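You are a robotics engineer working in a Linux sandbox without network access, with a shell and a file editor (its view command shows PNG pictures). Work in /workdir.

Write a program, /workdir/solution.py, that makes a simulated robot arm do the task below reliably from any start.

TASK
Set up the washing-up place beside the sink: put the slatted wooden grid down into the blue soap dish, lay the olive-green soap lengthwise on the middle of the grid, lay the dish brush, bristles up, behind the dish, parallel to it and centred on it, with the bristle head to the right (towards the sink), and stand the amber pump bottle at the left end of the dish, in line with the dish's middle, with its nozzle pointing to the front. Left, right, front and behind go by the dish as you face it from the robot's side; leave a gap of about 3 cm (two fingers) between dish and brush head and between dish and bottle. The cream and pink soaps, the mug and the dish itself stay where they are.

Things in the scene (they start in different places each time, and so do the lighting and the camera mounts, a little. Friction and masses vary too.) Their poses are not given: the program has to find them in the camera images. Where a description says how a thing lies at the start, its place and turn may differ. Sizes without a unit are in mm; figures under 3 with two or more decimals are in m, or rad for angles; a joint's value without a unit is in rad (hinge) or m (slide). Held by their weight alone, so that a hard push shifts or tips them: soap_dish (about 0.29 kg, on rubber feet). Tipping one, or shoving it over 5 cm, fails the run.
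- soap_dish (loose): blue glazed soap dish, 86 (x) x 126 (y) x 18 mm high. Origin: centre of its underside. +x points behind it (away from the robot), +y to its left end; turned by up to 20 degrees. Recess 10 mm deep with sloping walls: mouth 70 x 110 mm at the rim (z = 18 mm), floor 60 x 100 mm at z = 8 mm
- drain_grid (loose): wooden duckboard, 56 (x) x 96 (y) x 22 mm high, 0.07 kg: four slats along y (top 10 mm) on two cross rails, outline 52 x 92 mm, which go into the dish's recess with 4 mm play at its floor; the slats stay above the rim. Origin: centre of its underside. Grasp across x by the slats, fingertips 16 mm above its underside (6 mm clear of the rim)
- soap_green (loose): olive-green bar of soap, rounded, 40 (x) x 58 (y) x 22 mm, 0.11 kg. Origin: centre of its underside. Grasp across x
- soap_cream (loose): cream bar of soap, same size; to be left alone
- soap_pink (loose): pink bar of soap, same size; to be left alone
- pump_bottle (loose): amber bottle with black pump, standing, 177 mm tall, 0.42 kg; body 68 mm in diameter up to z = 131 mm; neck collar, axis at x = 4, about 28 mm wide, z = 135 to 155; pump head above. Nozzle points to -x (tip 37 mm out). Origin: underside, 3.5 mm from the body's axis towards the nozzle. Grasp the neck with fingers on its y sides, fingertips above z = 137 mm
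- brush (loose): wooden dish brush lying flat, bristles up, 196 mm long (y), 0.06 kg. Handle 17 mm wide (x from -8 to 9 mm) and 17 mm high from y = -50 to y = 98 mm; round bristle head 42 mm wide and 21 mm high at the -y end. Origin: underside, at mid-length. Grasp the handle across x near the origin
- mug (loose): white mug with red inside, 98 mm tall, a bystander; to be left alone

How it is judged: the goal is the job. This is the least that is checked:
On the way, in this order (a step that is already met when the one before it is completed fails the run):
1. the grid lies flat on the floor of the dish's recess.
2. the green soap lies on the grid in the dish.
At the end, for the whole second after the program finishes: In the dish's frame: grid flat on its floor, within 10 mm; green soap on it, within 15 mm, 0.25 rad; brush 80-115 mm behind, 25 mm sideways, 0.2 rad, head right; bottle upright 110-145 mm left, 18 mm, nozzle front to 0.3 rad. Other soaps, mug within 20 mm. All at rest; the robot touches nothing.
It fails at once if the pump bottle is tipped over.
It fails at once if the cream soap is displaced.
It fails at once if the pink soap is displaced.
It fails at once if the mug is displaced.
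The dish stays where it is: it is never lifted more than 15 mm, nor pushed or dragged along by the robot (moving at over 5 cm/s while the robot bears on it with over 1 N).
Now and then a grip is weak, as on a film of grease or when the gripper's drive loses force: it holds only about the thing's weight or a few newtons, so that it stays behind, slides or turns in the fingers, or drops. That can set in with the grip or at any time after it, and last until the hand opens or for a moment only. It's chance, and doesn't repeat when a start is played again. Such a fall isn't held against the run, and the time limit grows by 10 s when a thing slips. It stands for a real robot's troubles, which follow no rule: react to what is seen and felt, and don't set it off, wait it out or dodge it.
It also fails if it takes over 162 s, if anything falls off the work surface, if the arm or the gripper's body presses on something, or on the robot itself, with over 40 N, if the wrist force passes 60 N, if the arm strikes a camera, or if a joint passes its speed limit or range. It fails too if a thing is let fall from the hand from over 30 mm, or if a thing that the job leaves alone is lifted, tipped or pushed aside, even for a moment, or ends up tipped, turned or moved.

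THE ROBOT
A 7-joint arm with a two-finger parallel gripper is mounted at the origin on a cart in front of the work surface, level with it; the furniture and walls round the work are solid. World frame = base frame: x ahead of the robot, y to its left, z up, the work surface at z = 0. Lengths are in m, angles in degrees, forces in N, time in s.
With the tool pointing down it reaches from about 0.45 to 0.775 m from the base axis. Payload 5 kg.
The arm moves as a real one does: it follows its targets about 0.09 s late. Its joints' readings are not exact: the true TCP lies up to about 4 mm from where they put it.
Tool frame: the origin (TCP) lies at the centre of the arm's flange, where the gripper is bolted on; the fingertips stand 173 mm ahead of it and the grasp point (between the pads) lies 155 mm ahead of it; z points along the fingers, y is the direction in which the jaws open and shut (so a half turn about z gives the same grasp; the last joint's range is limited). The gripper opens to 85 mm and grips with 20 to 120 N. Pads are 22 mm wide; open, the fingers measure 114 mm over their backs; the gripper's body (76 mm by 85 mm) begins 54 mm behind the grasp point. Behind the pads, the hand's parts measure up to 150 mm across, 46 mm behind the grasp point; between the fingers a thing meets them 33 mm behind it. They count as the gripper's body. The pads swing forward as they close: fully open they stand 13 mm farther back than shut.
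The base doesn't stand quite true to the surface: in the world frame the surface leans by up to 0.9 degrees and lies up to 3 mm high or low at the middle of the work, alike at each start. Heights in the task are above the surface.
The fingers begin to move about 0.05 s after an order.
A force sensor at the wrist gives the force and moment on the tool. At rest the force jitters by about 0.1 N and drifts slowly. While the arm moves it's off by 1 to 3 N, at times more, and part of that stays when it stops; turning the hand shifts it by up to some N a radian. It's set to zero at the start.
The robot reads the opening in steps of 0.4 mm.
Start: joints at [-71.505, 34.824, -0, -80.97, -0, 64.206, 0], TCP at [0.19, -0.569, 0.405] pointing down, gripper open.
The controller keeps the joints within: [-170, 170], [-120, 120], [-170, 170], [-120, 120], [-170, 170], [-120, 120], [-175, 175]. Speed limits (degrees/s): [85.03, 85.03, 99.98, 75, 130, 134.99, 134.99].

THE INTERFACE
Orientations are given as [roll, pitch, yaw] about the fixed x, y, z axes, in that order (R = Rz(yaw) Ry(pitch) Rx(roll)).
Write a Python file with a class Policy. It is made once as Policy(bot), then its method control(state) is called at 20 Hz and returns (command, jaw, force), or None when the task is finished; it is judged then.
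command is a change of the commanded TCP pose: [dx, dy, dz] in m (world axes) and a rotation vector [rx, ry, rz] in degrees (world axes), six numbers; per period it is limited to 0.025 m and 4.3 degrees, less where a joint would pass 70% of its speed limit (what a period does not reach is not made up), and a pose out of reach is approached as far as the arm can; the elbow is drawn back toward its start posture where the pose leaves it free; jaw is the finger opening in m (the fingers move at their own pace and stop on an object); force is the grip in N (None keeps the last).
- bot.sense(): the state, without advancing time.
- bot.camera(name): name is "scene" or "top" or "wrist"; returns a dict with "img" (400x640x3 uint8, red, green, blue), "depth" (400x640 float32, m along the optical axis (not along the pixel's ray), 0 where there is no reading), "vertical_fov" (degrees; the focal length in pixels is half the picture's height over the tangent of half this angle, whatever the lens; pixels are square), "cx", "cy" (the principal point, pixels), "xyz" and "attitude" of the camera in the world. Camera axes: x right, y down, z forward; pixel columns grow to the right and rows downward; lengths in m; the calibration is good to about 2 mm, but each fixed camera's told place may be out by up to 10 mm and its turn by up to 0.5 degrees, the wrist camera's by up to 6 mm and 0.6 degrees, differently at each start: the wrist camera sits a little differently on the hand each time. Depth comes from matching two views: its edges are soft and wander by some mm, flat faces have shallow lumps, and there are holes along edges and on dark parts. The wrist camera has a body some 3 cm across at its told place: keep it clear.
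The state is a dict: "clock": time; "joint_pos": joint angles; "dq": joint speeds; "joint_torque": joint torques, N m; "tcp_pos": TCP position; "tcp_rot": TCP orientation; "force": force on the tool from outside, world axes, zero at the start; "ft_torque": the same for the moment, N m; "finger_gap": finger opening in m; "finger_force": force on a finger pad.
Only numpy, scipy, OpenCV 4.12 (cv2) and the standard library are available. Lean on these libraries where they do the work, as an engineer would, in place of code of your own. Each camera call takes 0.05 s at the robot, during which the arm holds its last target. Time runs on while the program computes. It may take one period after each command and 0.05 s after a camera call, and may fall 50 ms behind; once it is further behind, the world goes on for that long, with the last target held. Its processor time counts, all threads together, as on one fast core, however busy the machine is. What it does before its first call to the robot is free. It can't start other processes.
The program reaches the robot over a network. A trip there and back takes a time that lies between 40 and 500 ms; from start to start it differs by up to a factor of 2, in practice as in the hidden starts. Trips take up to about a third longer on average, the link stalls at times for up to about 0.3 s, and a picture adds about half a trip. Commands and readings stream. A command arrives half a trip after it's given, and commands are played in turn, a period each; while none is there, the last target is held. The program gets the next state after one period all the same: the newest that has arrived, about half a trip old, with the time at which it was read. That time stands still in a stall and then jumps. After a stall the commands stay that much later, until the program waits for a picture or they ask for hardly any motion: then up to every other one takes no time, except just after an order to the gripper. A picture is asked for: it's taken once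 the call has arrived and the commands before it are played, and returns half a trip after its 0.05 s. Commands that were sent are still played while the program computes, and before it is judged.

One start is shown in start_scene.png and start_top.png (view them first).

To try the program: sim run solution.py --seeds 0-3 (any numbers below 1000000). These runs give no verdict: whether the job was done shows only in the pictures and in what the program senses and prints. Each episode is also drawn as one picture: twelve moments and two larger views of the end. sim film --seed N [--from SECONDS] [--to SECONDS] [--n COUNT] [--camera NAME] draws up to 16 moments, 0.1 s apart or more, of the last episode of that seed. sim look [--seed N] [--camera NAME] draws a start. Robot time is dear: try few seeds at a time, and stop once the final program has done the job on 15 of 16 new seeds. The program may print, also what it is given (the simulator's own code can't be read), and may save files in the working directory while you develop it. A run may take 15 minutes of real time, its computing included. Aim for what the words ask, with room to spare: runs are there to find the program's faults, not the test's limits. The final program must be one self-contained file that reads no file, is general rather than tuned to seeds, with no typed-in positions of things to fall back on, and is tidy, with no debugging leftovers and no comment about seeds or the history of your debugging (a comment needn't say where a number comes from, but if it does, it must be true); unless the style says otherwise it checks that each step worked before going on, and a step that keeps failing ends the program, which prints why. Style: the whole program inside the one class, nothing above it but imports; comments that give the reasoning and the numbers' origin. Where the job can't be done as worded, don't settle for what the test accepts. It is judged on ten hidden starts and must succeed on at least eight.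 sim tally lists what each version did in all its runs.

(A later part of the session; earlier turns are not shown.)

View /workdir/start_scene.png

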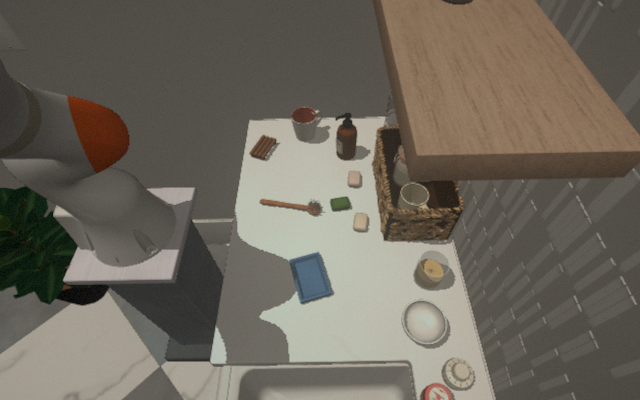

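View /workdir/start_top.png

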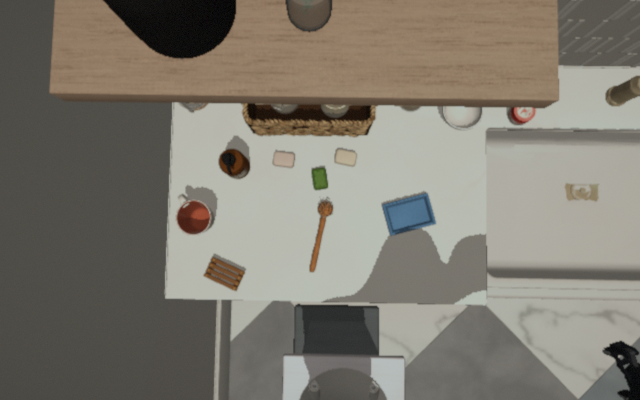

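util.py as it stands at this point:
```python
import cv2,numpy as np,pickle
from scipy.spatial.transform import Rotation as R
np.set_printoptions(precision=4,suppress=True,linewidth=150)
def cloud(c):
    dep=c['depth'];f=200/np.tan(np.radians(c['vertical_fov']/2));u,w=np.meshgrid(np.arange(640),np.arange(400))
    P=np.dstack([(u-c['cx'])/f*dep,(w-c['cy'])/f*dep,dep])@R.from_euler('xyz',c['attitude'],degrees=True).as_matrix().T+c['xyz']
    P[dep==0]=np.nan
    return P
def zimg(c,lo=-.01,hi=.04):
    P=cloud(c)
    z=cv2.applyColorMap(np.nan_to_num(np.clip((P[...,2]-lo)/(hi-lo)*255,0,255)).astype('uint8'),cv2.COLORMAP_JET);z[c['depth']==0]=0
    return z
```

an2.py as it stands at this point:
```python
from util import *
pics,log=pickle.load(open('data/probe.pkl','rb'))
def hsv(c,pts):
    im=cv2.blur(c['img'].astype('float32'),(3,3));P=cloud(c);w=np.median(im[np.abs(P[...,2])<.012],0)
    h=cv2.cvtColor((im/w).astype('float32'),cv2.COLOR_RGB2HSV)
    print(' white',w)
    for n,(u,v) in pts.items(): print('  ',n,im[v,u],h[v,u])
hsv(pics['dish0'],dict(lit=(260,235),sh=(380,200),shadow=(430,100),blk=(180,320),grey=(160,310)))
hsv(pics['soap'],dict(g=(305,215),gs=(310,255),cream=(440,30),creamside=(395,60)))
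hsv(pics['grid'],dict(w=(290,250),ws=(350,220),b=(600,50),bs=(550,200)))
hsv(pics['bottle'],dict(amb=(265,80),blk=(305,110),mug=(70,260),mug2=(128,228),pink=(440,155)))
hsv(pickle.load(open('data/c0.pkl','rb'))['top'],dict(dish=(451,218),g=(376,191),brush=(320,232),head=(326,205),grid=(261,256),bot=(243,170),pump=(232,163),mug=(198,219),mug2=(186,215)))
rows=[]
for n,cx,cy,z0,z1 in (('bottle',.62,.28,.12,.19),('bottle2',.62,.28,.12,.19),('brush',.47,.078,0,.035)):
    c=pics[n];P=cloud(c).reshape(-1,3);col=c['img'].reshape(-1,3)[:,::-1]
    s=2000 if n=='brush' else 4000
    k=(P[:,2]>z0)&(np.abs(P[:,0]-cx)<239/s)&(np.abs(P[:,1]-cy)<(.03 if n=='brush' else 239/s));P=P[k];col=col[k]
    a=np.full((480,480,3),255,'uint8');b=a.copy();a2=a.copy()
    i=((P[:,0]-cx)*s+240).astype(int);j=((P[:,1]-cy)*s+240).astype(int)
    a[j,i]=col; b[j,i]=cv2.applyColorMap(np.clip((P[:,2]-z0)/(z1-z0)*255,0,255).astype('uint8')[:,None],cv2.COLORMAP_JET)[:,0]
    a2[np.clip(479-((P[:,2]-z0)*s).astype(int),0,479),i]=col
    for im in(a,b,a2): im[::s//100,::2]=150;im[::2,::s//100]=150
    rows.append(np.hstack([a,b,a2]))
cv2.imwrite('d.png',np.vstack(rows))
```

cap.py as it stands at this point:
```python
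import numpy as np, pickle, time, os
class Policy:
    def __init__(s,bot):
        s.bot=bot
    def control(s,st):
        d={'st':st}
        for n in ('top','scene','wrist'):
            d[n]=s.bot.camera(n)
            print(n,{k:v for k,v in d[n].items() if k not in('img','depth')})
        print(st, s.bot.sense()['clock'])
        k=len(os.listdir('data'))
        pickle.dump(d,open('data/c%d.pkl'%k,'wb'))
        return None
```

```bash
cd /workdir; cat > solution.py <<'E'
import itertools
from types import SimpleNamespace

import cv2
import numpy as np
from scipy.optimize import least_squares
from scipy.spatial.transform import Rotation
from scipy.stats import theilslopes


class Policy:
    """Sets up the washing-up place: grid into the dish, soap on the grid, brush behind, bottle left.

    The top camera gives a rough map. The wrist camera, calibrated on the fingertips, measures each
    thing before it is gripped, in the hand, and again once it is put down; a thing that is not in
    its place then (after a slip, say) is simply fetched again from wherever it lies.

    The job is written as generators that yield one command per period. All poses are
    [x, y, z, yaw] (m, rad) in the counter's frame: the base frame, tilted and raised onto the
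    counter. The tool always points straight at the counter. A thing's z is that of its underside,
    and its yaw is that of the tool's x axis when it is gripped (the jaws close across that axis):
    along the grid and the soap, towards the brush's head, away from the bottle's nozzle.
    """

    class GiveUp(Exception):
        """A step keeps failing; the message says why."""

    class Alarm(Exception):
        """The grip or the wrist force is not as it should be; carries the TCP pose it was felt at."""

    PERIOD = 0.05
    OPEN = 0.085
    ATTEMPTS = 5

    # Seen from above, a thing is a union of rounded boxes, sized from the task's description:
    # (centre along its axis, half length, half width, corner radius, height).
    SHAPES = {
        "dish": [(0, 0.043, 0.063, 0.004, 0.018)],
        "grid": [(0, 0.048, 0.028, 0.001, 0.022)],
        "soap": [(0, 0.029, 0.020, 0.007, 0.022)],
        "brush": [(-0.019, 0.079, 0.0085, 0.006, 0.017), (0.077, 0.021, 0.021, 0.021, 0.021)],
        "bottle": [(0, 0.034, 0.034, 0.034, 0.135)],
        # The bottle's pump head and nozzle; their widths are measured in wrist pictures.
        "pump": [(0, 0.0105, 0.0105, 0.0105, 0.177), (-0.0205, 0.0205, 0.004, 0.003, 0.177)],
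    }
    # Height at which the outline seen from above runs: below the top where the edges are rounded.
    OUTLINE_Z = {"dish": 0.017, "grid": 0.022, "soap": 0.015, "brush": 0.012, "bottle": 0.115, "pump": 0.174}
    # Hue (degrees) once the counter is made white. Measured: dish 208, soap 90, wood and amber
    # 22 to 27; the mug's inside, at 10 to 13, stays out.
    HUES = {"dish": (185, 235), "grid": (16, 45), "soap": (62, 135), "brush": (16, 45), "bottle": (14, 45)}

    # width, top: of the part gripped. tip: fingertip height above the underside. force: the least
    # for light things, so that they slide in the pads before the wrist is overloaded.
    # lift: carrying height, just enough to clear the rim (18 mm), the grid in the dish (30 mm) or
    # the bare counter, so that a thing that slips has no height to tumble from.
    # shifts: grip places along the axis, best first (the brush's head draws its balance point).
    # goal: pose in the dish's frame. Brush: 43 + 30 gap + 21; bottle: 63 + 30 gap + 34.
    JOBS = {
        "grid": SimpleNamespace(width=0.056, top=0.022, tip=0.0145, force=20, lift=0.027, half=0.048,
                                shifts=(0, 0.012, -0.012), symmetric=True, goal=(0, 0, 0.008, -np.pi / 2)),
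        "soap": SimpleNamespace(width=0.040, top=0.022, tip=0.005, force=20, lift=0.039, half=0.029,
                                shifts=(0, 0.008, -0.008), symmetric=True, goal=(0, 0, 0.030, -np.pi / 2)),
        "brush": SimpleNamespace(width=0.017, top=0.017, tip=0.0035, force=20, lift=0.027, half=0.098,
                                 shifts=(0.01, -0.005, 0.025), symmetric=False, goal=(0.094, 0, 0, -np.pi / 2)),
        "bottle": SimpleNamespace(width=0.028, top=0.177, tip=0.140, force=40, lift=0.014, half=0.034,
                                  shifts=(0,), symmetric=False, goal=(0, 0.127, 0, 0)),
    }
    # The arm is very stiff (80 N/mm, measured on the counter) and force readings come late, so
    # things are not pressed down but let go this far above their support.
    RELEASE_GAP = 0.001
    MARGIN = 0.015  # Room kept round the hand and its load on the way: thrice the map's error.

    def __init__(self, bot):
        self.bot = bot
        self.script = None
        self.state = None
        self.jaw, self.grip = self.OPEN, 20
        self.lean, self.level = Rotation.identity(), 0.0  # Counter frame in the base frame.
        self.camera_turn, self.camera_shift = Rotation.identity(), np.zeros(3)  # Wrist camera's errors.
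        self.things = {}
        self.clutter = np.zeros((0, 3))  # x, y, height of everything else that stands about.

    def control(self, state):
        self.state = state
        if self.script is None:
            self.script = self.job()
        try:
            return next(self.script), self.jaw, self.grip
        except StopIteration:
            print("Done: grid, soap, brush and bottle were each seen in place.")
        except self.GiveUp as why:
            print(f"Stopped: {why}.")
        return None

    # ------------------------------------------------------------------ the job

    def job(self):
        self.adopt_pose()
        self.survey()
        yield from self.calibrate()
        todo = list(self.JOBS)
        while todo:
            name = self.next_thing(todo)
            yield from self.deliver(name)
            todo.remove(name)

    def next_thing(self, todo):
        """The first thing in the task's order that has room, at its start and at its goal."""
        room = {}
        for name in todo:
            if name == "soap" and "grid" in todo:
                continue
            room[name] = min(self.choose_grasp(name).room, self.room_at_goal(name))
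            if room[name] > 0.004:
                return name
        return max(room, key=room.get)

    def deliver(self, name):
        yield from self.inspect(name)
        for _ in range(self.ATTEMPTS):
            yield from self.transfer(name)
            tilt = yield from self.inspect(name)
            fault = self.fault(name, tilt)
            if fault is None:
                return
            print(f"The {name} is not in place: {fault}.")
        raise self.GiveUp(f"the {name} is not in place after {self.ATTEMPTS} attempts")

    def goal(self, name):
        x, y, z, yaw = self.JOBS[name].goal
        dish = self.things["dish"]
        return dish + np.r_[self.turn([x, y], dish[3]), z, yaw]

    def fault(self, name, tilt):
        """What is wrong with the thing's place, or None. 6.5 mm lets the grid use its play."""
        error = self.things[name] - self.goal(name)
        angle = abs(self.wrap(error[3], np.pi if self.JOBS[name].symmetric else 2 * np.pi))
        if np.hypot(*error[:2]) > 0.0065:
            return f"{1000 * np.hypot(*error[:2]):.0f} mm off"
        if angle > np.radians(6):
            return f"turned by {np.degrees(angle):.0f} degrees"
        # A grid with one rail on the rim lies 5 mm high and leans by 6 degrees or more.
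        if abs(error[2]) > 0.003 or (name == "grid" and tilt > np.radians(2.5)):
            return f"{1000 * error[2]:.0f} mm high, leaning {np.degrees(tilt):.0f} degrees"
        return None

    def transfer(self, name):
        """One attempt at moving a thing. Ends with the hand empty and the thing's likely place noted."""
        job, grasp = self.JOBS[name], self.choose_grasp(name)
        if min(grasp.room, self.room_at_goal(name)) < -0.003:
            raise self.GiveUp(f"there is no room to grip the {name} or to put it down")
        self.jaw = grasp.opening
        yield from self.travel(self.above(name, grasp.pick, grasp.opening))
        yield from self.move([grasp.pick], speed=0.08)
        yield from self.settle()
        self.tare = self.state["force"].copy()
        yield from self.set_jaw(0, job.force)
        self.held_gap = self.state["finger_gap"]
        if abs(self.held_gap - job.width) > 0.006:
            print(f"The fingers closed to {1000 * self.held_gap:.0f} mm, which is not the {name}.")
        else:
            yield from self.carry(name, grasp)
        yield from self.set_jaw(grasp.opening)
        yield from self.move([self.above(name, self.pose, grasp.opening)], speed=0.12)

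    def carry(self, name, grasp):
        """Lifts the gripped thing and lowers it at its goal, or where it is if the grip gives way."""
        job, start = self.JOBS[name], self.things[name]
        hang = grasp.pick[2] - start[2]  # TCP above the underside.
        route = self.plan_carry(name, grasp, hang)
        # A bottle that sinks onto the counter is dragged by its neck until the news is in. 30 mm
        # of that leans it by 12 degrees, under half of what tips it; the arm's lag adds 0.15 s.
        speed = min(0.10, 0.030 / (self.trip + 0.15)) if name == "bottle" else 0.22
        support = self.goal(name)[2]
        try:
            yield from self.move(route[:1], speed=0.06)
            self.check_hold(name, (yield from self.in_hand(name, hang)))
            self.tare = self.state["force"].copy()
            yield from self.move(route[1:], speed=speed, watch=lambda: self.feel(name))
            hold = yield from self.in_hand(name, hang)
            self.check_hold(name, hold)
        except self.Alarm as alarm:
            print(f"The {name} slipped.")
            felt_at = alarm.args[0]
            yield from self.move([felt_at], speed=speed)  # Also rights a dragged bottle.
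            hold = yield from self.in_hand(name, hang)
            target = self.pose.copy()
            self.things[name] = self.load_pose(grasp, target, 0)
            if hold is None:
                return
            support = self.support_under(name)
        else:
            target = grasp.place.copy()
            if job.symmetric:  # Its front end shows how far the thing sits off the planned grip.
                slid = hold.front - job.half - grasp.offset[0]
                if 0.002 < abs(slid) < 0.02:
                    target[:2] -= self.turn([slid, 0], target[3])
        self.things[name] = self.load_pose(grasp, target, support)
        target[2] = min(self.pose[2], support + hang + hold.sag + self.RELEASE_GAP)
        yield from self.lower(target)

    def check_hold(self, name, hold):
        """A thing that is gone, or that hangs too low to clear what lies ahead, has slipped."""
        if hold is None or hold.sag > 0.006:
            raise self.Alarm(self.pose.copy())

    def feel(self, name):
        """Fingers that close in mean a lost thing; only the bottle (4 N) is heavy enough to be missed."""
        gone = self.state["finger_gap"] < self.held_gap - 0.004
        lighter = name == "bottle" and self.state["force"][2] - self.tare[2] > 2.5
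        if gone or lighter or np.linalg.norm(self.state["force"] - self.tare) > 12:
            raise self.Alarm(self.measured_pose())

    def lower(self, target):
        """Down to the release pose, the last 5 mm slowly; an early touch ends the descent there."""
        rest = self.state["force"][2]

        def touch():
            if self.state["force"][2] - rest > 6:
                raise self.Alarm(self.measured_pose())

        try:
            yield from self.move([np.r_[target[:2], min(self.pose[2], target[2] + 0.005), target[3]]], 0.05, touch)
            yield from self.move([target], 0.01, touch)
            yield from self.settle(touch)
        except self.Alarm as alarm:
            yield from self.move([alarm.args[0] + [0, 0, 0.0005, 0]], 0.05)
            yield from self.settle()

    def load_pose(self, grasp, tool, z):
        return np.r_[tool[:2] + self.turn(grasp.offset[:2], tool[3]), z, tool[3] + grasp.offset[2]]

    def support_under(self, name):
        """Height of whatever lies under a thing's footprint."""
        points = self.obstacles(without=name)
        under = self.distance(name, self.things[name], points[:, :2]) < 0.002
        return points[under, 2].max(initial=0.0)

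    # ------------------------------------------------------------------ looking

    def survey(self):
        """Rough places of the things, the shelf and the clutter, from the top camera."""
        view = self.top_view()
        x, y, z = view.points[np.isfinite(view.height)].T
        shelf = (z > 0.45) & (x > 0.55) & (abs(y) < 0.25)
        # Its lower front edge; the board is 42 mm thick (measured with the scene camera).
        self.shelf = np.percentile(x[shelf], 2), np.median(z[shelf]) - 0.042
        for name in ("dish", *self.JOBS):
            self.things[name] = self.find_from_top(view, name)
        self.things["dish"][3] = self.wrap(self.things["dish"][3], np.pi)
        self.things["bottle"][3] = self.things["dish"][3]  # The nozzle is too small to see from there.
        # Thin walls such as the mug's read up to 20 mm low from so far off.
        self.clutter = self.clutter_in(view, least=0.012, step=0.03)
        self.clutter[self.clutter[:, 2] > 0.04, 2] += 0.02

    def top_view(self):
        picture = self.bot.camera("top")
        attitude = Rotation.from_euler("xyz", picture["attitude"], degrees=True)
        return self.make_view(picture, picture["xyz"], attitude, picture["xyz"][:2])

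    def find_from_top(self, view, name):
        """Searches all of the counter that the arm can reach in front of the shelf."""
        found = self.find(view, name, (0.25, -0.6), (self.shelf[0] + 0.04, 0.6), 0.003)
        if found is None:
            raise self.GiveUp(f"the {name} is nowhere to be seen lying as it should")
        return found[0]

    def calibrate(self):
        """Looks at the dish with the hand at two turns; fits the wrist camera, the counter and the dish."""
        rough = self.things["dish"]
        pictures, corners = [], []
        for turn in (-90, 0, 45):
            yaw = rough[3] + np.radians(turn)
            look = self.look_pose(rough, [yaw], back=0.02, heights=(0.28, 0.31, 0.35))
            yield from self.travel(look)
            pictures.append((yield from self.snap()))
            corners += self.finger_corners(pictures[-1])
            if len(pictures) > 1 and len({side for side, _ in corners}) == 2:
                break
        else:
            raise self.GiveUp("the fingertips cannot be made out, so the wrist camera cannot be calibrated")
        world = self.to_world(self.pose[:3])
        self.fit_camera(pictures, corners)
        self.level = self.wrist_view(pictures[-1]).ground
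        self.pose[:3] = self.to_counter(world)

        seen = [self.find_near(self.wrist_view(picture), "dish") for picture in pictures]
        seen = [found[0] for found in seen if found is not None]
        if not seen:
            raise self.GiveUp("the wrist camera does not find the dish")
        dish = np.r_[np.mean(seen, axis=0)[:2], 0, np.mean([self.wrap(pose[3], np.pi) for pose in seen])]
        # The top camera's error is mostly one shift, common to its whole map.
        shift = dish[:2] - rough[:2]
        for pose in self.things.values():
            pose[:2] += shift
        self.clutter[:, :2] += shift
        self.things["dish"] = dish

    def finger_corners(self, picture):
        """Pixel of the inner front corner of each open fingertip that stands out from its background."""
        corners = []
        bright = picture["img"].max(axis=2).astype(float)
        near = ((picture["depth"] > 0) & (picture["depth"] < 0.175)).astype(np.uint8)
        near = cv2.morphologyEx(near, cv2.MORPH_OPEN, np.ones((3, 3), np.uint8))

        def edge(profile):
            """Where a profile that starts inside the finger is half way up to the background."""
            inside = profile[:2].mean()
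            first = np.argmax(profile > inside + 20)
            if first < 2 or first + 3 >= len(profile) or profile[first + 3] < inside + 40:
                return np.nan
            rise = np.maximum.accumulate(profile[first - 1:first + 4])
            return first - 1 + np.interp((inside + profile[first + 3]) / 2, rise, np.arange(5))

        for side in (-1, 1):
            # 6 mm and 0.6 degrees of error move the corner by less than 30 pixels.
            u, v = self.project_corner(picture, side, np.zeros(6)).astype(int) - 30
            rows, columns = np.nonzero(near[v:v + 70, u:u + 60])
            if len(rows) < 50:
                continue
            top = v + rows.min()
            inner = u + side * (side * columns[rows < rows.min() + 20]).min()
            rows = np.arange(top + 9, top + 27)
            across = inner + side * np.arange(7, -10, -1)
            flank = across[0] - side * np.array([edge(bright[row, across]) for row in rows])
            along = np.arange(top + 9, top - 9, -1)
            end = along[0] - np.array([edge(bright[along, inner + side * k]) for k in range(5, 11)])
            good = np.isfinite(flank)
            if good.sum() >= 12 and np.isfinite(end).sum() >= 4:
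                slope, intercept = theilslopes(flank[good], rows[good], method="joint")[:2]
                row = np.nanmedian(end)
                corners.append((side, np.array([intercept + slope * row, row])))
        return corners

    def project_corner(self, picture, side, error):
        """That corner's pixel for a camera that is off its told mount by (shift, rotation vector)."""
        gap = picture["gap"]
        corner = np.array([0.011, side * gap / 2, self.tip(gap)])  # The pads are 22 mm wide.
        seen = (Rotation.from_rotvec(error[3:]) * self.mount_turn).inv().apply(corner - self.mount_place - error[:3])
        return seen[:2] / seen[2] * self.focal(picture) + [picture["cx"], picture["cy"]]

    def fit_camera(self, pictures, corners):
        """The fingertips fix the camera's place and roll. Its tilt turns with the hand while the
        counter's lean does not, so the counter's normal in two views gives both."""
        normals = [self.wrist_view(picture).normal for picture in pictures]
        tools = [self.tool_at(picture)[1] for picture in pictures]

        def misfit(p):
            turn, up = Rotation.from_rotvec(p[3:6]), Rotation.from_rotvec([*p[6:], 0]).apply([0, 0, 1])
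            pixels = [(self.project_corner(pictures[0], side, p[:6]) - pixel) / 0.3 for side, pixel in corners]
            tilts = [((tool * turn * tool.inv()).apply(normal) - up)[:2] / 0.001
                     for tool, normal in zip(tools, normals)]
            return np.concatenate([*pixels, *tilts, p[:3] / 0.006, p[3:6] / 0.01])

        p = least_squares(misfit, np.zeros(8), loss="soft_l1", x_scale=0.005).x
        if abs(p[:3]).max() > 0.012 or abs(p[3:]).max() > 0.035:
            raise self.GiveUp("the wrist camera's calibration gives errors far beyond the stated ones")
        self.camera_shift, self.camera_turn = p[:3], Rotation.from_rotvec(p[3:6])
        self.lean = Rotation.from_rotvec([*p[6:], 0])

    def inspect(self, name):
        """Measures a thing with the wrist camera, notes its pose and returns how much it leans."""
        self.jaw = self.OPEN
        for attempt in range(4):
            pose = self.things[name]
            if name == "bottle":  # The open fingers pass just over the pump.
                look = self.look_pose(pose, [pose[3]], back=0.045, heights=(0.348,))
            else:
                # With the camera over the thing its outline is that of its top. The brush is so
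                # long that it needs more height; so does a thing that was not where expected.
                low = 0.33 if attempt == 1 else 0.29 if name == "brush" else 0.265
                back = {"grid": 0.025, "soap": 0.035, "brush": 0.015}[name]
                look = self.look_pose(pose, [pose[3], pose[3] + np.pi], back, heights=(low, low + 0.03, 0.36))
            yield from self.travel(look)
            view = self.wrist_view((yield from self.snap()))
            found = self.find_near(view, name)
            if found is not None:
                self.things[name], tilt = found
                # A thing far from the expected spot is seen slantwise, perhaps cut off: look again.
                if np.hypot(*(self.things[name] - pose)[:2]) < 0.025:
                    self.update_clutter(view)
                    return tilt
            elif attempt > 0:
                self.things[name] = self.find_from_top(self.top_view(), name)
        raise self.GiveUp(f"the wrist camera does not find the {name} lying as it should")

    def in_hand(self, name, hang):
        """How the gripped thing sits, or None if it is gone: how far its lowest point hangs below
        the planned height (sag), and where its front end is along the tool's x axis."""
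        picture = yield from self.snap()
        job = self.JOBS[name]
        if self.state["finger_gap"] < job.width - 0.009:
            return None
        view = self.wrist_view(picture, fit=False)
        x, y = self.turn(view.points[..., :2] - self.pose[:2], -self.pose[3]).transpose(2, 0, 1)
        drop = self.pose[2] - hang + job.top - view.height
        half_width = 0.005 if name in ("brush", "bottle") else job.width / 2 - 0.005
        colour = view.dark if name == "bottle" else self.coloured(view, name)
        mine = colour & (abs(y) < half_width) & (drop > (-0.006 if name == "bottle" else -0.03)) & (drop < 0.03)
        # The top's profile in 3 mm slices, along the part of it that is flat.
        span = {"grid": 0.04, "soap": 0.018, "brush": 0.03, "bottle": 0.009}[name]
        slices = [(s, drop[mine & (abs(x - s) < 0.0015)]) for s in np.arange(-span, span, 0.003)]
        profile = np.array([(s, np.percentile(d, 30)) for s, d in slices if len(d) > 8])
        if len(profile) < 4:
            return None
        slope, middle = theilslopes(profile[:, 1], profile[:, 0], method="joint")[:2]
        # Less than 1.5 mm or 2 degrees is within what the shapes and the depth can account for.
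        sag = (middle if middle > 0.0015 else 0) + (abs(slope) * job.half if abs(slope) > 0.035 else 0)
        top = mine & (abs(drop - middle - slope * x) < 0.008)
        return SimpleNamespace(sag=sag, front=np.percentile(x[top], 99.7), middle=middle, slope=slope)

    def snap(self):
        """A wrist picture with the arm at rest. The call waits for all commands to be played."""
        yield from self.wait(5)
        picture = self.bot.camera("wrist")
        yield from self.wait(1)
        picture["gap"] = self.state["finger_gap"]
        return picture

    # ------------------------------------------------------------------ pictures

    @staticmethod
    def focal(picture):
        return picture["img"].shape[0] / 2 / np.tan(np.radians(picture["vertical_fov"]) / 2)

    def tool_at(self, picture):
        """The TCP's place and attitude (base frame) at the moment of a wrist picture."""
        attitude = Rotation.from_euler("xyz", picture["attitude"], degrees=True) * self.mount_turn.inv()
        return picture["xyz"] - attitude.apply(self.mount_place), attitude

    def wrist_view(self, picture, fit=True):
        place, tool = self.tool_at(picture)
        origin = place + tool.apply(self.mount_place + self.camera_shift)
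        attitude = tool * self.camera_turn * self.mount_turn
        view = self.make_view(picture, origin, attitude, self.to_counter(place)[:2] if fit else None)
        if fit:  # Such pictures are taken with the hand open: blank the fingers and their soft edges.
            error = np.r_[self.camera_shift, self.camera_turn.as_rotvec()]
            (left, row), (right, _) = (self.project_corner(picture, side, error).astype(int) for side in (-1, 1))
            view.usable[row - 10:, :left + 12] = view.usable[row - 10:, right - 12:] = False
        return view

    def make_view(self, picture, origin, attitude, pivot):
        """A picture as points and colour classes. Given a pivot, the counter in it is fitted and the
        view levelled about that spot, so that heights count from the counter as it is seen there."""
        origin, attitude = self.to_counter(origin), self.lean.inv() * attitude
        depth = cv2.medianBlur(picture["depth"], 5)
        depth = np.where(depth > 0, depth, np.nan)
        focal = self.focal(picture)
        lens = np.array([[focal, 0, picture["cx"]], [0, focal, picture["cy"]], [0, 0, 1]])
        v, u = np.indices(depth.shape, dtype=np.float32)
        local = np.dstack([(u - picture["cx"]) / focal * depth, (v - picture["cy"]) / focal * depth, depth])
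        sample = attitude.apply(local[::5, ::5].reshape(-1, 3)) + origin
        counter = (abs(sample[:, 2]) < 0.035) & (sample[:, 0] > 0.25)
        normal, ground = np.array([0, 0, 1.0]), 0.0
        if pivot is not None:
            if counter.sum() < 300:
                raise self.GiveUp("too little of the counter is in view")
            rows, z = np.c_[sample[counter, :2] - pivot, np.ones(counter.sum())], sample[counter, 2]
            misfit = z - np.median(z)
            for _ in range(6):  # Trimmed fit: most of what lies at this height is counter.
                keep = abs(misfit) < 2.5 * np.median(abs(misfit))
                plane = np.linalg.lstsq(rows[keep], z[keep], rcond=None)[0]
                misfit = z - rows @ plane
            normal, ground = np.array([-plane[0], -plane[1], 1]), plane[2]
            upright = Rotation.align_vectors([0, 0, 1], normal)[0]
            origin = upright.apply(origin - [*pivot, ground]) + [*pivot, 0]
            attitude = upright * attitude
        points = local @ attitude.as_matrix().T + origin

        # Colours are taken relative to the white counter's, which takes out the light's tint.
        image = cv2.GaussianBlur(picture["img"].astype(np.float32), (3, 3), 0.6)
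        pale = image[::5, ::5].reshape(-1, 3)[counter if counter.any() else slice(None)]
        pale = pale[pale.min(axis=1) >= np.percentile(pale.min(axis=1), 60)]
        hue, saturation, value = cv2.split(cv2.cvtColor(image / np.median(pale, axis=0), cv2.COLOR_RGB2HSV))
        # Measured saturations: the things 0.45 and up, the pale soaps and shadows under 0.2.
        vivid = (saturation > 0.3) & (saturation * value > 0.045)
        return SimpleNamespace(points=points, height=points[..., 2], depth=depth, origin=origin, normal=normal,
                               projection=lens @ attitude.inv().as_matrix(), ground=ground, hue=hue, vivid=vivid,
                               dark=(value < 0.28) & ~vivid, usable=np.ones(depth.shape, bool))

    def coloured(self, view, name):
        low, high = self.HUES[name]
        return view.vivid & (view.hue > low) & (view.hue < high)

    def mask(self, view, name):
        """Pixels that may belong to a thing, by colour and height; holes in the depth pass."""
        height = view.height
        if name == "pump":  # Above the collar, which is as black.
            mask = view.dark & ~(height < 0.158) & ~(height > 0.19)
        elif name == "bottle":
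            mask = (self.coloured(view, name) | view.dark) & ~(height < 0.07) & ~(height > 0.2)
        else:
            mask = self.coloured(view, name) & ~(height < -0.015) & ~(height > 0.07)
        # Closes gaps of 6 mm: between the slats, among the bristles, round the brush's metal ring.
        pixels = 0.003 * abs(np.linalg.det(view.projection)) ** 0.5 / (view.origin[2] - self.OUTLINE_Z[name])
        kernel = np.ones((2 * round(pixels) + 1,) * 2, np.uint8)
        return cv2.morphologyEx((mask & view.usable).astype(np.uint8), cv2.MORPH_CLOSE, kernel)

    @staticmethod
    def plane_to_image(view, z):
        """The homography from (x, y) at height z to pixels."""
        return view.projection @ np.c_[np.eye(3)[:, :2], [0, 0, z] - view.origin]

    def find_near(self, view, name):
        xy = self.things[name][:2]
        reach = 0.07 if name == "bottle" else 0.16
        found = self.find(view, "pump" if name == "bottle" else name, xy - reach, xy + reach,
                          0.001 if name == "bottle" else 0.002)
        if found is not None:
            found[0][2] += view.ground
        return found

    def find(self, view, name, low, high, cell):
        """(pose, tilt) of a shape within the box low..high, or None: the best template match on the
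        mask as seen from straight above, refined by fitting the shape to the mask's outline."""
        mask, parts = self.mask(view, name), self.SHAPES[name]
        radius = int(max(np.hypot(abs(part[0]) + part[1], part[2]) for part in parts) / cell) + 4
        corner = np.asarray(low) - radius * cell
        size = ((np.asarray(high) - low) / cell).astype(int) + 2 * radius
        warp = self.plane_to_image(view, self.OUTLINE_Z[name]) @ [[cell, 0, corner[0]], [0, cell, corner[1]], [0, 0, 1]]
        plan = cv2.warpPerspective(mask.astype(np.float32), warp, size, flags=cv2.INTER_LINEAR | cv2.WARP_INVERSE_MAP)
        cells = np.dstack(np.meshgrid(*[np.arange(-radius, radius + 1) * cell] * 2))
        best, pose = 0.0, None
        sweep = {"bottle": 1, "brush": 360, "pump": 360}.get(name, 180)
        for yaw in np.radians(np.arange(0, sweep, 5)):
            distance = self.distance(name, [0, 0, 0, yaw], cells)
            inside, ring = distance < 0, (distance > cell) & (distance < 4 * cell)
            template = (inside / inside.sum() - 0.7 * ring / ring.sum()).astype(np.float32)
            _, score, _, at = cv2.minMaxLoc(cv2.matchTemplate(plan, template, cv2.TM_CCORR))
            if score > best:
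                best, pose = score, np.r_[low + np.array(at) * cell, 0, yaw]
        self.score = best
        if best < 0.5:
            return None
        if name == "bottle":
            return pose, 0.0

        rows, columns = np.nonzero(mask)
        outline = np.vstack(cv2.findContours(mask, cv2.RETR_EXTERNAL, cv2.CHAIN_APPROX_NONE)[0]).astype(float)
        tilt = 0.0
        if view.origin[2] < 0.5:  # Only the wrist camera is near enough to tell heights to a millimetre.
            pose[2], tilt = self.fit_top(name, pose, view.points[rows, columns])
        edge = cv2.perspectiveTransform(outline, np.linalg.inv(self.plane_to_image(view, pose[2] + self.OUTLINE_Z[name])))[:, 0]
        for band in (0.007, 0.004):
            near = edge[abs(self.distance(name, pose, edge)) < band]
            if len(near) < 10:
                return None
            # The fourth unknown takes up the mask being fatter or thinner than the thing.
            fit = least_squares(lambda p: self.distance(name, [p[0], p[1], 0, p[2]], near) - p[3],
                                [pose[0], pose[1], pose[3], 0], loss="cauchy", f_scale=cell / 2,
                                x_scale=[1, 1, 20, 1]).x
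            pose[[0, 1, 3]] = fit[:3]
        return pose, tilt

    def fit_top(self, name, pose, points):
        """Height of a thing's underside and its tilt, from the flat of its top."""
        if name == "dish":
            return 0.0, 0.0
        _, half_length, half_width, _, top = self.SHAPES[name][0]
        local = self.turn(points[:, :2] - pose[:2], -pose[3])
        inner = (abs(local) < [0.7 * half_length, 0.7 * half_width]).all(axis=1) & np.isfinite(points[:, 2])
        if inner.sum() < 30:
            return 0.0, 0.0
        rows, z = np.c_[local[inner], np.ones(inner.sum())], points[inner, 2]
        keep = np.ones(len(z), bool)
        for _ in range(5):  # Keeps the upper points: the lower ones lie in gaps and on rounded flanks.
            plane = np.linalg.lstsq(rows[keep], z[keep], rcond=None)[0]
            misfit = z - rows @ plane
            keep = misfit > np.percentile(misfit, 40)
        self.raw_z = plane[2] - top
        # Within 2 mm of a known support the thing lies on it, which is more exact than the depth.
        supports = np.array([0, self.JOBS["grid"].goal[2], self.JOBS["soap"].goal[2]])
        z = plane[2] - top
        nearest = supports[np.argmin(abs(supports - z))]
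        return (nearest if abs(nearest - z) < 0.002 else max(z, 0.0)), np.arctan(np.hypot(*plane[:2]))

    def clutter_in(self, view, least, step):
        """Points of everything but the known things, the highest in each 5 mm cell. Points across a
        jump in depth of more than `step` float in the air and are left out."""
        known = np.nan_to_num(view.depth, nan=0.0)
        jump = cv2.morphologyEx(known, cv2.MORPH_GRADIENT, np.ones((3, 3), np.uint8))
        points = view.points[view.usable & (jump < step) & (view.height > least) & (view.height < 0.3)]
        points = points[(points[:, 0] > 0.27) & (points[:, 0] < 0.85) & (abs(points[:, 1]) < 0.6)]
        points = self.thin(points)
        for name, pose in self.things.items():
            points = points[self.distance(name, pose, points[:, :2]) > (0.018 if name == "bottle" else 0.007)]
        return points

    @staticmethod
    def thin(points):
        points = points[np.argsort(-points[:, 2])]
        return points[np.unique(np.round(points[:, :2] / 0.005) @ [1, 1000], return_index=True)[1]]

    def update_clutter(self, view):
        """Replaces the top camera's blurred low clutter by what the wrist camera sees of it."""
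        pixels = cv2.perspectiveTransform(self.clutter[None, :, :2].copy(), self.plane_to_image(view, 0))[0]
        u, v = pixels.round().astype(int).T
        seen = (u >= 0) & (u < view.height.shape[1]) & (v >= 0) & (v < view.height.shape[0])
        bare = np.zeros(len(u), bool)
        bare[seen] = (view.usable & (view.height < 0.005))[v[seen], u[seen]]
        kept = self.clutter[~bare | (self.clutter[:, 2] > 0.05)]
        self.clutter = self.thin(np.vstack([kept, self.clutter_in(view, least=0.008, step=0.005)]))

    # ------------------------------------------------------------------ geometry

    @staticmethod
    def wrap(angle, period=2 * np.pi):
        return (angle + period / 2) % period - period / 2

    @staticmethod
    def turn(xy, yaw):
        return np.asarray(xy) @ np.array([[np.cos(yaw), np.sin(yaw)], [-np.sin(yaw), np.cos(yaw)]])

    @staticmethod
    def box_distance(x, y, half_x, half_y, radius):
        """Signed distance from a rounded box centred on the origin."""
        a, b = abs(x) - half_x + radius, abs(y) - half_y + radius
        return np.hypot(np.maximum(a, 0), np.maximum(b, 0)) + np.minimum(np.maximum(a, b), 0) - radius

    def distance(self, name, pose, xy):
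        """Signed distance of points from a thing's outline."""
        local = self.turn(xy - np.asarray(pose[:2]), -pose[3])
        return np.min([self.box_distance(local[..., 0] - part[0], local[..., 1], *part[1:4])
                       for part in self.SHAPES[name]], axis=0)

    @staticmethod
    def tip(gap):
        """Fingertips ahead of the TCP: an arc through the stated 173 mm shut and 160 mm open, for
        links 57 mm long that stand straight at a gap of 10 mm."""
        return 0.173 - 0.935 * (0.0569 - np.sqrt(0.05715 ** 2 - (gap / 2 - 0.0049) ** 2))

    def hand(self, gap):
        """The hand as rounded boxes: (centre x, centre y, half x, half y, radius, reach below the TCP)."""
        finger = gap / 2 + 0.00725  # 114 mm over the backs of fingers that are 85 mm apart.
        parts = [(0, side * finger, 0.012, 0.00725, 0, self.tip(gap)) for side in (-1, 1)]
        parts += [(0, side * (finger + 0.007), 0.018, 0.014, 0, self.tip(gap) - 0.03) for side in (-1, 1)]
        return parts + [(0, 0, 0.02, 0.064 + 0.13 * gap, 0, 0.122),  # Linkage, 150 mm across when open.
                        (0, 0, 0.038, 0.043, 0.02, 0.101),  # Body.
                        (0.05, 0, 0.042, 0.022, 0.005, 0.048),  # Camera and its bracket.
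                        (0, 0, 0.055, 0.055, 0.055, 0.005),  # Flange.
                        (0, 0, 0.09, 0.09, 0.09, -0.04)]  # Wrist.

    def load(self, name, grasp, reach):
        """A gripped thing as parts like the hand's."""
        sign = np.cos(grasp.offset[2])
        return [(grasp.offset[0] + sign * part[0], 0, *part[1:4], reach) for part in self.SHAPES[name]]

    def outline(self, name):
        """A thing as points (x, y, height) on a 4 mm lattice."""
        pose, points = self.things[name], []
        for centre, half_x, half_y, radius, top in self.SHAPES[name] + self.SHAPES["pump"] * (name == "bottle"):
            x, y = np.meshgrid(*(np.linspace(-half, half, int(half / 0.002) + 2) for half in (half_x, half_y)))
            distance = self.box_distance(x, y, half_x, half_y, radius)
            rim = (distance < 0.001) & (distance > -0.006)
            xy = pose[:2] + self.turn(np.c_[x[rim] + centre, y[rim]], pose[3])
            points.append(np.c_[xy, np.full(len(xy), pose[2] + top)])
        return np.vstack(points)

    def obstacles(self, without=None):
        return np.vstack([self.clutter] + [self.outline(name) for name in self.things if name != without])

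    def clearance(self, poses, parts, points):
        """For each TCP pose, the least distance (up to 30 mm) of the parts from the columns under
        the points; negative inside one."""
        poses = np.atleast_2d(poses)
        span = 0.03 + max(np.hypot(abs(p[0]) + p[2], abs(p[1]) + p[3]) for p in parts)
        points = points[(points[:, :2] > poses[:, :2].min(axis=0) - span).all(axis=1)
                        & (points[:, :2] < poses[:, :2].max(axis=0) + span).all(axis=1)
                        & (points[:, 2] > poses[:, 2].min() - max(p[5] for p in parts) - 0.03)]
        dx, dy = points[:, 0] - poses[:, :1], points[:, 1] - poses[:, 1:2]
        index, point = np.nonzero(dx * dx + dy * dy < span ** 2)
        dx, dy, below = dx[index, point], dy[index, point], poses[index, 2] - points[point, 2]
        cos, sin = np.cos(poses[:, 3])[index], np.sin(poses[:, 3])[index]
        x, y = cos * dx + sin * dy, cos * dy - sin * dx
        least = np.full(len(poses), 0.03)
        for cx, cy, half_x, half_y, radius, reach in parts:
            near = below - reach < 0.03
            beside = self.box_distance(x[near] - cx, y[near] - cy, half_x, half_y, radius)
            np.minimum.at(least, index[near], np.maximum(beside, below[near] - reach))
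        return least

    def joints(self, poses):
        """Joints 1, 2, 4, 6 and 7 for a tool pointing down. The links (360, 420, 400 and 126 mm) are
        the ones that reproduce the start pose."""
        x, y, z, yaw = np.atleast_2d(poses).T
        out, up = np.hypot(x, y), z + 0.126 - 0.36
        bend = np.arccos(np.clip((out ** 2 + up ** 2 - 0.42 ** 2 - 0.40 ** 2) / (2 * 0.42 * 0.40), -1, 1))
        shoulder = np.arctan2(out, up) - np.arctan2(0.40 * np.sin(bend), 0.42 + 0.40 * np.cos(bend))
        base = np.arctan2(y, x)
        return np.degrees(np.c_[base, shoulder, -bend, np.pi - shoulder - bend, base - yaw])

    def hand_room(self, poses, gap, points):
        """Clearance of hand and wrist, the shelf included; -1 where the arm cannot go."""
        poses = np.atleast_2d(poses)
        # The wrist counts as a ball of 85 mm radius, 126 mm above the TCP.
        ahead, overhead = self.shelf[0] - poses[:, 0], self.shelf[1] - poses[:, 2] - 0.126
        shelf = np.hypot(np.maximum(ahead, 0), np.maximum(overhead, 0)) - 0.085
        q = self.joints(poses)
        reachable = (q[:, 2] > -117) & (q[:, 2] < -20) & (abs(q[:, 4]) < 168)
        return np.where(reachable, np.minimum(shelf, self.clearance(poses, self.hand(gap), points)), -1.0)

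    def tool_pose(self, xy, z, yaw):
        """A TCP pose, with the yaw counted the way round that keeps the last joint in range."""
        base = np.arctan2(xy[1], xy[0])
        return np.r_[xy, z, base + self.wrap(yaw - base)]

    # ------------------------------------------------------------------ planning

    def look_pose(self, thing, yaws, back, heights):
        """The most convenient free pose from which the wrist camera sees a thing."""
        points, options = self.obstacles(), []
        for yaw, height, extra in itertools.product(yaws, heights, (0, -0.015, 0.015)):
            pose = self.tool_pose(thing[:2] - self.turn([back + extra, 0], yaw), height, yaw)
            room = min(self.hand_room(pose, self.OPEN, points)[0], 0.01)
            effort = 0.05 * height + 0.1 * abs(extra) + 0.0005 * abs(pose[3] - self.pose[3])
            options.append((room - 0.3 * effort, room, pose))
        _, room, pose = max(options, key=lambda option: option[0])
        if room < 0:
            raise self.GiveUp("there is no room to bring the wrist camera over a thing")
        return pose

    def choose_grasp(self, name):
        """The grip (which way round, where, how wide open) with the most room at both ends of the
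        trip; among roomy ones the most central, with the least turning. `offset` is the thing's
        x, y and yaw in the tool's frame."""
        job, thing, goal = self.JOBS[name], self.things[name], self.goal(name)
        points, options = self.obstacles(without=name), []
        hang = job.tip + self.tip(job.width)
        if name == "grid":  # Its fingers pass over the rim by design.
            points = points[self.distance("dish", self.things["dish"], points[:, :2]) > 0.002]
        elif name == "soap":  # Its fingers come down just above the grid.
            points = points[self.distance("grid", self.goal("grid"), points[:, :2]) > 0.008]
        for flip, shift, play in itertools.product((0, np.pi), job.shifts, (0.024, 0.012)):
            opening = job.width + play + (0.02 if name == "bottle" else 0)
            pick = self.tool_pose(thing[:2] + self.turn([shift, 0], thing[3]), thing[2] + hang, thing[3] + flip)
            pick_room = self.hand_room(pick, opening, points)[0]
            for end in (0, np.pi) if job.symmetric else (0,):
                yaw = goal[3] + end
                place = self.tool_pose(goal[:2] + self.turn([shift, 0], yaw), goal[2] + hang, yaw + flip)
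                room = min(pick_room, self.hand_room(place, opening, points)[0])
                effort = (0.0005 * (abs(pick[3] - self.pose[3]) + abs(place[3] - pick[3]))
                          + 0.25 * abs(shift - job.shifts[0]) - 0.15 * play)
                options.append(SimpleNamespace(pick=pick, place=place, opening=opening, room=room,
                                               offset=np.array([-shift * np.cos(flip), 0, -flip]),
                                               score=min(room, 0.01) - effort))
        return max(options, key=lambda option: option.score)

    def room_at_goal(self, name):
        """Distance of the thing's goal from the things still to be moved."""
        others = [other for other in self.JOBS if other != name and {other, name} != {"grid", "soap"}]
        points = np.vstack([self.outline(other) for other in others])
        return self.distance(name, self.goal(name), points[:, :2]).min()

    def above(self, name, pose, gap):
        """The pose over a thing at which the fingertips clear it by 12 mm."""
        top = self.things[name][2] + max(part[4] for part in self.SHAPES["pump" if name == "bottle" else name])
        return np.r_[pose[:2], max(pose[2], top + 0.012 + self.tip(self.OPEN if name == "bottle" else gap)), pose[3]]

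    def routes(self, start, end):
        """Ways from start to end, shortest first: straight, or by one waypoint, turning on either leg or both."""
        yield [start, end]
        middle, length = (start + end) / 2, np.hypot(*(end - start)[:2])
        heading = np.arctan2(end[1] - start[1], end[0] - start[0])
        along = np.array([0, -1, 1]) * max(0.35 * length, 0.06)
        vias = [middle[:2] + self.turn([a, b], heading) for a in along for b in np.arange(-0.24, 0.241, 0.04)]
        vias.sort(key=lambda via: np.hypot(*(via - start[:2])) + np.hypot(*(via - end[:2])))
        yaws = (middle[3], start[3], end[3]) if abs(end[3] - start[3]) > 0.3 else (middle[3],)
        for via, yaw in itertools.product(vias, yaws):
            yield [start, np.r_[via, max(start[2], end[2]), yaw], end]

    def spare(self, route, room):
        """How much more room than needed a route has at its tightest. Where its ends lie closer to
        something than the margin, it only has to draw away from there."""
        poses, length = self.sample(route, 0.012)
        have = room(poses)
        need = np.minimum(have[0] + 0.15 * length, have[-1] + 0.15 * (length[-1] - length)) - 0.002
        return (have - np.minimum(need, self.MARGIN)).min()

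    @staticmethod
    def sample(route, step):
        """Poses along a route and the way covered; a turn counts as the sweep 0.1 m from the axis."""
        route = np.array(route)
        marks = np.r_[0, np.cumsum(np.linalg.norm(np.diff(route, axis=0) * [1, 1, 1, 0.1], axis=1))]
        length = np.linspace(0, marks[-1], int(marks[-1] / step) + 2)
        return np.column_stack([np.interp(length, marks, column) for column in route.T]), length

    def travel(self, end):
        """Takes the empty hand to a pose: directly if it can, else round or over what is in the way."""
        points, start = self.obstacles(), self.pose
        gaps = {self.jaw, round(self.state["finger_gap"], 3)}

        def room(poses):
            return np.min([self.hand_room(poses, gap, points) for gap in gaps], axis=0)

        def candidates():
            yield [start, end]
            # At 0.375 the open fingers clear the bottle; so near the shelf only a detour can rise that high.
            top = max(start[2], end[2])
            for height in (top, max(top, 0.31), 0.375):
                for route in itertools.islice(self.routes(np.r_[start[:2], height, start[3]],
                                                          np.r_[end[:2], height, end[3]]), 40):
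                    yield [start, *route, end]
            for back in (0.03, 0.06, 0.1):
                ends = [np.r_[min(pose[0], self.shelf[0] - 0.08 - back), pose[1], 0.375, pose[3]] for pose in (start, end)]
                yield [start, np.r_[start[:2], max(start[2], 0.34), start[3]], *ends,
                       np.r_[end[:2], max(end[2], 0.34), end[3]], end]

        for route in candidates():
            if self.spare(route, room) >= 0:
                yield from self.move(route[1:], speed=0.3)
                return
        raise self.GiveUp("there is no free way for the hand")

    def plan_carry(self, name, grasp, hang):
        """A route for the loaded hand, beginning straight above the pick. If at all possible the load
        passes over bare counter and the dish only, so that it can fall at any moment without harm."""
        job, points = self.JOBS[name], self.obstacles(without=name)
        dish = self.things["dish"]
        target = (self.distance("dish", dish, points[:, :2]) < 0.002) & job.symmetric
        points = points[~target]
        lowest = max(job.lift, self.things[name][2] + 0.012)
        # In order: over nothing; over the things still to be moved; over anything low; over the mug.
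        for lift, shunned in ((lowest, points), (max(lowest, 0.04), self.clutter), (max(lowest, 0.04), None), (0.12, None)):
            def room(poses):
                least = np.minimum(self.hand_room(poses, job.width, points),
                                   self.clearance(poses, self.load(name, grasp, hang), points))
                if shunned is not None:
                    least = np.minimum(least, self.clearance(poses, self.load(name, grasp, 1.0), shunned))
                return least

            start, end = (np.r_[pose[:2], lift + hang, pose[3]] for pose in (grasp.pick, grasp.place))
            for route in self.routes(start, end):
                if self.spare(route, room) >= 0 and room(np.array([start, end])).min() > -0.003:
                    return route
        raise self.GiveUp(f"there is no free way to carry the {name}")

    # ------------------------------------------------------------------ moving

    def to_world(self, point):
        return self.lean.apply(point + np.array([0, 0, self.level]))

    def to_counter(self, point):
        return self.lean.inv().apply(point) - [0, 0, self.level]

    def measured_pose(self):
        tool = self.lean.inv() * Rotation.from_euler("xyz", self.state["tcp_rot"], degrees=True)
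        x_axis = tool.apply([1, 0, 0])
        place = self.to_counter(self.state["tcp_pos"])
        return self.tool_pose(place[:2], place[2], np.arctan2(x_axis[1], x_axis[0]))

    def adopt_pose(self):
        """With the arm at rest: takes its pose as the commanded one, and notes the wrist camera's
        told mount and the link's round trip (a picture takes a trip and a half plus 0.05 s)."""
        self.pose = self.measured_pose()
        self.attitude = Rotation.from_euler("xyz", self.state["tcp_rot"], degrees=True)
        picture = self.bot.camera("wrist")
        self.mount_place = self.attitude.inv().apply(picture["xyz"] - self.state["tcp_pos"])
        self.mount_turn = self.attitude.inv() * Rotation.from_euler("xyz", picture["attitude"], degrees=True)
        self.trip = 0.3

    def step_to(self, pose):
        attitude = self.lean * Rotation.from_euler("xz", [np.pi, pose[3]])
        command = np.r_[self.lean.apply(pose[:3] - self.pose[:3]), (attitude * self.attitude.inv()).as_rotvec(degrees=True)]
        self.pose, self.attitude = np.array(pose), attitude
        return command

    def wait(self, periods):
        for _ in range(periods):
            yield np.zeros(6)

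    def move(self, route, speed, watch=None):
        """Follows waypoints, slowing at each so that corners are not cut. Joints stay under 55% of
        their speed limits, since the controller drops whatever would take them past 70%."""
        limits = 0.55 * np.array([85, 85, 75, 135, 130])
        for end in route:
            poses, length = self.sample([self.pose, end], 0.004)
            if length[-1] < 1e-5:
                continue
            times = np.maximum(np.linalg.norm(np.diff(poses[:, :3], axis=0), axis=1) / speed,
                               (abs(np.diff(self.joints(poses), axis=0)) / limits).max(axis=1))
            times = np.r_[0, np.cumsum(np.maximum(times, abs(np.diff(poses[:, 3])) / np.radians(75)))]
            ticks = np.linspace(0, times[-1], int(times[-1] / self.PERIOD) + 2)
            steps = np.diff([np.interp(ticks, times, column) for column in poses.T], axis=1)
            ramp = np.hanning(9 if length[-1] > 0.06 else 6)[1:-1]
            steps = np.array([np.convolve(row, ramp / ramp.sum()) for row in steps])
            for pose in self.pose + np.cumsum(steps, axis=1).T:
                yield self.step_to(pose)
                if watch:
                    watch()

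    def settle(self, watch=None):
        """Waits for the news that the arm has arrived, and notes how long that took."""
        for periods in range(60):
            error = self.measured_pose() - self.pose
            if np.linalg.norm(error[:3]) < 0.0004 and abs(error[3]) < 0.005:
                self.trip = 0.5 * self.trip + 0.5 * periods * self.PERIOD
                return
            yield from self.wait(1)
            if watch:
                watch()
        raise self.GiveUp("the arm does not reach its target")

    def set_jaw(self, gap, force=None):
        """Opens to a gap, or shuts (gap 0) until the fingers have moved and come to rest."""
        self.jaw, self.grip = gap, force or self.grip
        before, since = self.state["finger_gap"], self.state
        for _ in range(80):
            yield from self.wait(1)
            now = self.state["finger_gap"]
            if abs(now - since["finger_gap"]) > 0.0005:
                since = self.state
            if gap > 0 and abs(now - gap) < 0.003:
                return
            if gap == 0 and now < before - 0.003 and self.state["clock"] - since["clock"] > 0.25:
                return
        if gap > 0:
            raise self.GiveUp("the fingers do not open")
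E
cat > off.py <<'E'
from util import *
import time,importlib,solution
pics,log=pickle.load(open('data/probe.pkl','rb'))
for k in (1,0):
    d=pickle.load(open('data/c%d.pkl'%k,'rb'))
    class B:
        def camera(s,n): return d[n]
    p=solution.Policy(B());p.state=d['st'];p.adopt_pose();t=time.process_time();p.survey();print(time.process_time()-t,p.things,p.shelf,len(p.clutter))
    v=p.top_view()
    for n in p.things: p.find_from_top(v,n);print(n,p.score)
for c in pics.values(): c['gap']=c['st']['finger_gap']
for n in list(pics)[:9]: print(n,p.finger_corners(pics[n]))
P=[pics['dish1'],pics['dish0']]
p.fit_camera(P,sum([p.finger_corners(c) for c in P],[]));print(p.camera_shift,p.camera_turn.as_rotvec(degrees=True),p.lean.as_rotvec(degrees=True))
p.level=p.wrist_view(P[-1]).ground
for n,t in dict(dish0='dish',dish1='dish',dish2='dish',soap='soap',brush='brush',grid='grid',bottle='bottle',bottle2='bottle').items():
    t0=time.process_time();v=p.wrist_view(pics[n]);t1=time.process_time();r=p.find_near(v,t);print(n,r,p.score,getattr(p,'raw_z',0),v.ground,v.normal,t1-t0,time.process_time()-t1)
    if t!='dish': p.things[t]=r[0];p.update_clutter(v)
v=p.wrist_view(pics['g85']);print('touch .0061',p.to_world(np.r_[p.to_counter(np.array([.45,-.08,.26]))[:2],v.ground]))
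im=np.zeros((650,1200,3),'uint8')
for q in p.obstacles(): cv2.circle(im,(int(600-q[1]*1000),int(880-q[0]*1000)),2,cv2.applyColorMap(np.uint8([[min(255,q[2]*1400+20)]]),cv2.COLORMAP_JET)[0,0].tolist(),-1)
cv2.imwrite('d.png',im)
E
OMP_NUM_THREADS=1 python3 off.py
```

View /workdir/d.png

```text
0.4828321609999999 {'dish': array([ 0.4536, -0.1434,  0.    ,  0.3112]), 'grid': array([0.569 , 0.188 , 0.    , 1.6062]), 'soap': array([0.534 , 0.0608, 0.    , 0.7651]), 'brush': array([ 0.4107, -0.0132,  0.    ,  0.0186]), 'bottle': array([0.355 , 0.318 , 0.    , 0.3112])} (np.float64(0.6655576462376538), np.float64(0.5721699054915379)) 1280
dish 0.926442563533783
grid 0.9332687854766846
soap 0.8371765613555908
brush 0.8355104923248291
bottle 0.8861188888549805
0.38586499499999993 {'dish': array([ 0.5075, -0.2616,  0.    , -0.3457]), 'grid': array([0.4093, 0.2323, 0.    , 3.0451]), 'soap': array([ 0.577 , -0.0672,  0.    ,  1.8076]), 'brush': array([0.4672, 0.0851, 0.    , 6.0266]), 'bottle': array([ 0.631 ,  0.285 ,  0.    , -0.3457])} (np.float64(0.6779026351361193), np.float64(0.5706197808897729)) 1305
dish 0.9255523085594177
grid 0.909756064414978
soap 0.8081744909286499
brush 0.7732900977134705
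bottle 0.8824195265769958
dish0 [(-1, array([190.5543, 276.7764])), (1, array([430.0545, 274.7616]))]
dish1 [(-1, array([190.6294, 276.781 ])), (1, array([430.4652, 275.1263]))]
dish2 [(-1, array([190.7474, 276.5531])), (1, array([429.9794, 274.7344]))]
soap [(-1, array([191.1077, 276.7053])), (1, array([430.2148, 274.9625]))]
brush [(-1, array([190.7371, 276.8067])), (1, array([430.1077, 274.7374]))]
grid [(-1, array([190.6732, 276.7431])), (1, array([430.1169, 274.9392]))]
bottle [(-1, array([190.6099, 277.0963])), (1, array([429.7973, 275.084 ]))]
bottle2 [(-1, array([190.6719, 276.8065])), (1, array([430.0935, 274.7024]))]
g85 [(-1, array([190.6903, 276.6264])), (1, array([430.1936, 274.7371]))]
[ 0.0042 -0.0014  0.0039] [-0.4379  0.1255  0.3319] [-0.7526 -0.2743  0.    ]
dish0 (array([ 0.5094, -0.2665, -0.    ,  2.7948]), 0.0) 0.9822182655334473 0 -7.182839392716467e-19 [ 0. -0.  1.] 0.02715966500000011 0.05482989299999996
dish1 (array([ 0.5062, -0.2672, -0.0006,  2.796 ]), 0.0) 0.9719542860984802 0 -0.0005615243278481481 [-0.  0.  1.] 0.027684851999999704 0.05573205399999992
dish2 (array([ 0.5075, -0.2645,  0.0003,  2.7945]), 0.0) 0.9727637767791748 0 0.00029712752707620376 [0.0008 0.002  1.    ] 0.03314450400000002 0.06437798000000017
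soap (array([ 0.5755, -0.0679,  0.0002,  1.8098]), np.float64(0.007688704543808508)) 0.9627613425254822 0.0005986056751239935 0.000174297788331651 [0.0003 0.0003 1.    ] 0.028738183000000195 0.05510205299999971
brush (array([ 0.4665,  0.084 , -0.0006,  6.0296]), np.float64(0.10571585631049424)) 0.8800868988037109 -0.0009941927050077098 -0.0005901467700066723 [ 0.0016 -0.0026  1.    ] 0.028900564000000184 0.21515397599999986
grid (array([ 0.4077,  0.2329, -0.    ,  3.0416]), np.float64(0.009871800995408289)) 0.9720795750617981 -0.000586112390312872 -7.265305871556604e-06 [ 0.0019 -0.0041  1.    ] 0.02862652300000068 0.05570395399999928
bottle (array([ 0.6342,  0.2905, -0.0001,  0.5657]), np.float64(0.0440787570484046)) 0.9161070585250854 0.0009500402302142219 -0.00011750760802224083 [ 0.0013 -0.0031  1.    ] 0.03905218799999943 0.10809357800000008
bottle2 (array([ 0.636 ,  0.2924, -0.    ,  0.5754]), np.float64(0.06371623275678549)) 0.8981155753135681 0.0009077963447600979 -3.188327662648812e-05 [ 0.0013 -0.0032  1.    ] 0.02816465300000015 0.11156337099999991
touch .0061 [ 0.4512 -0.0834  0.0039]
```

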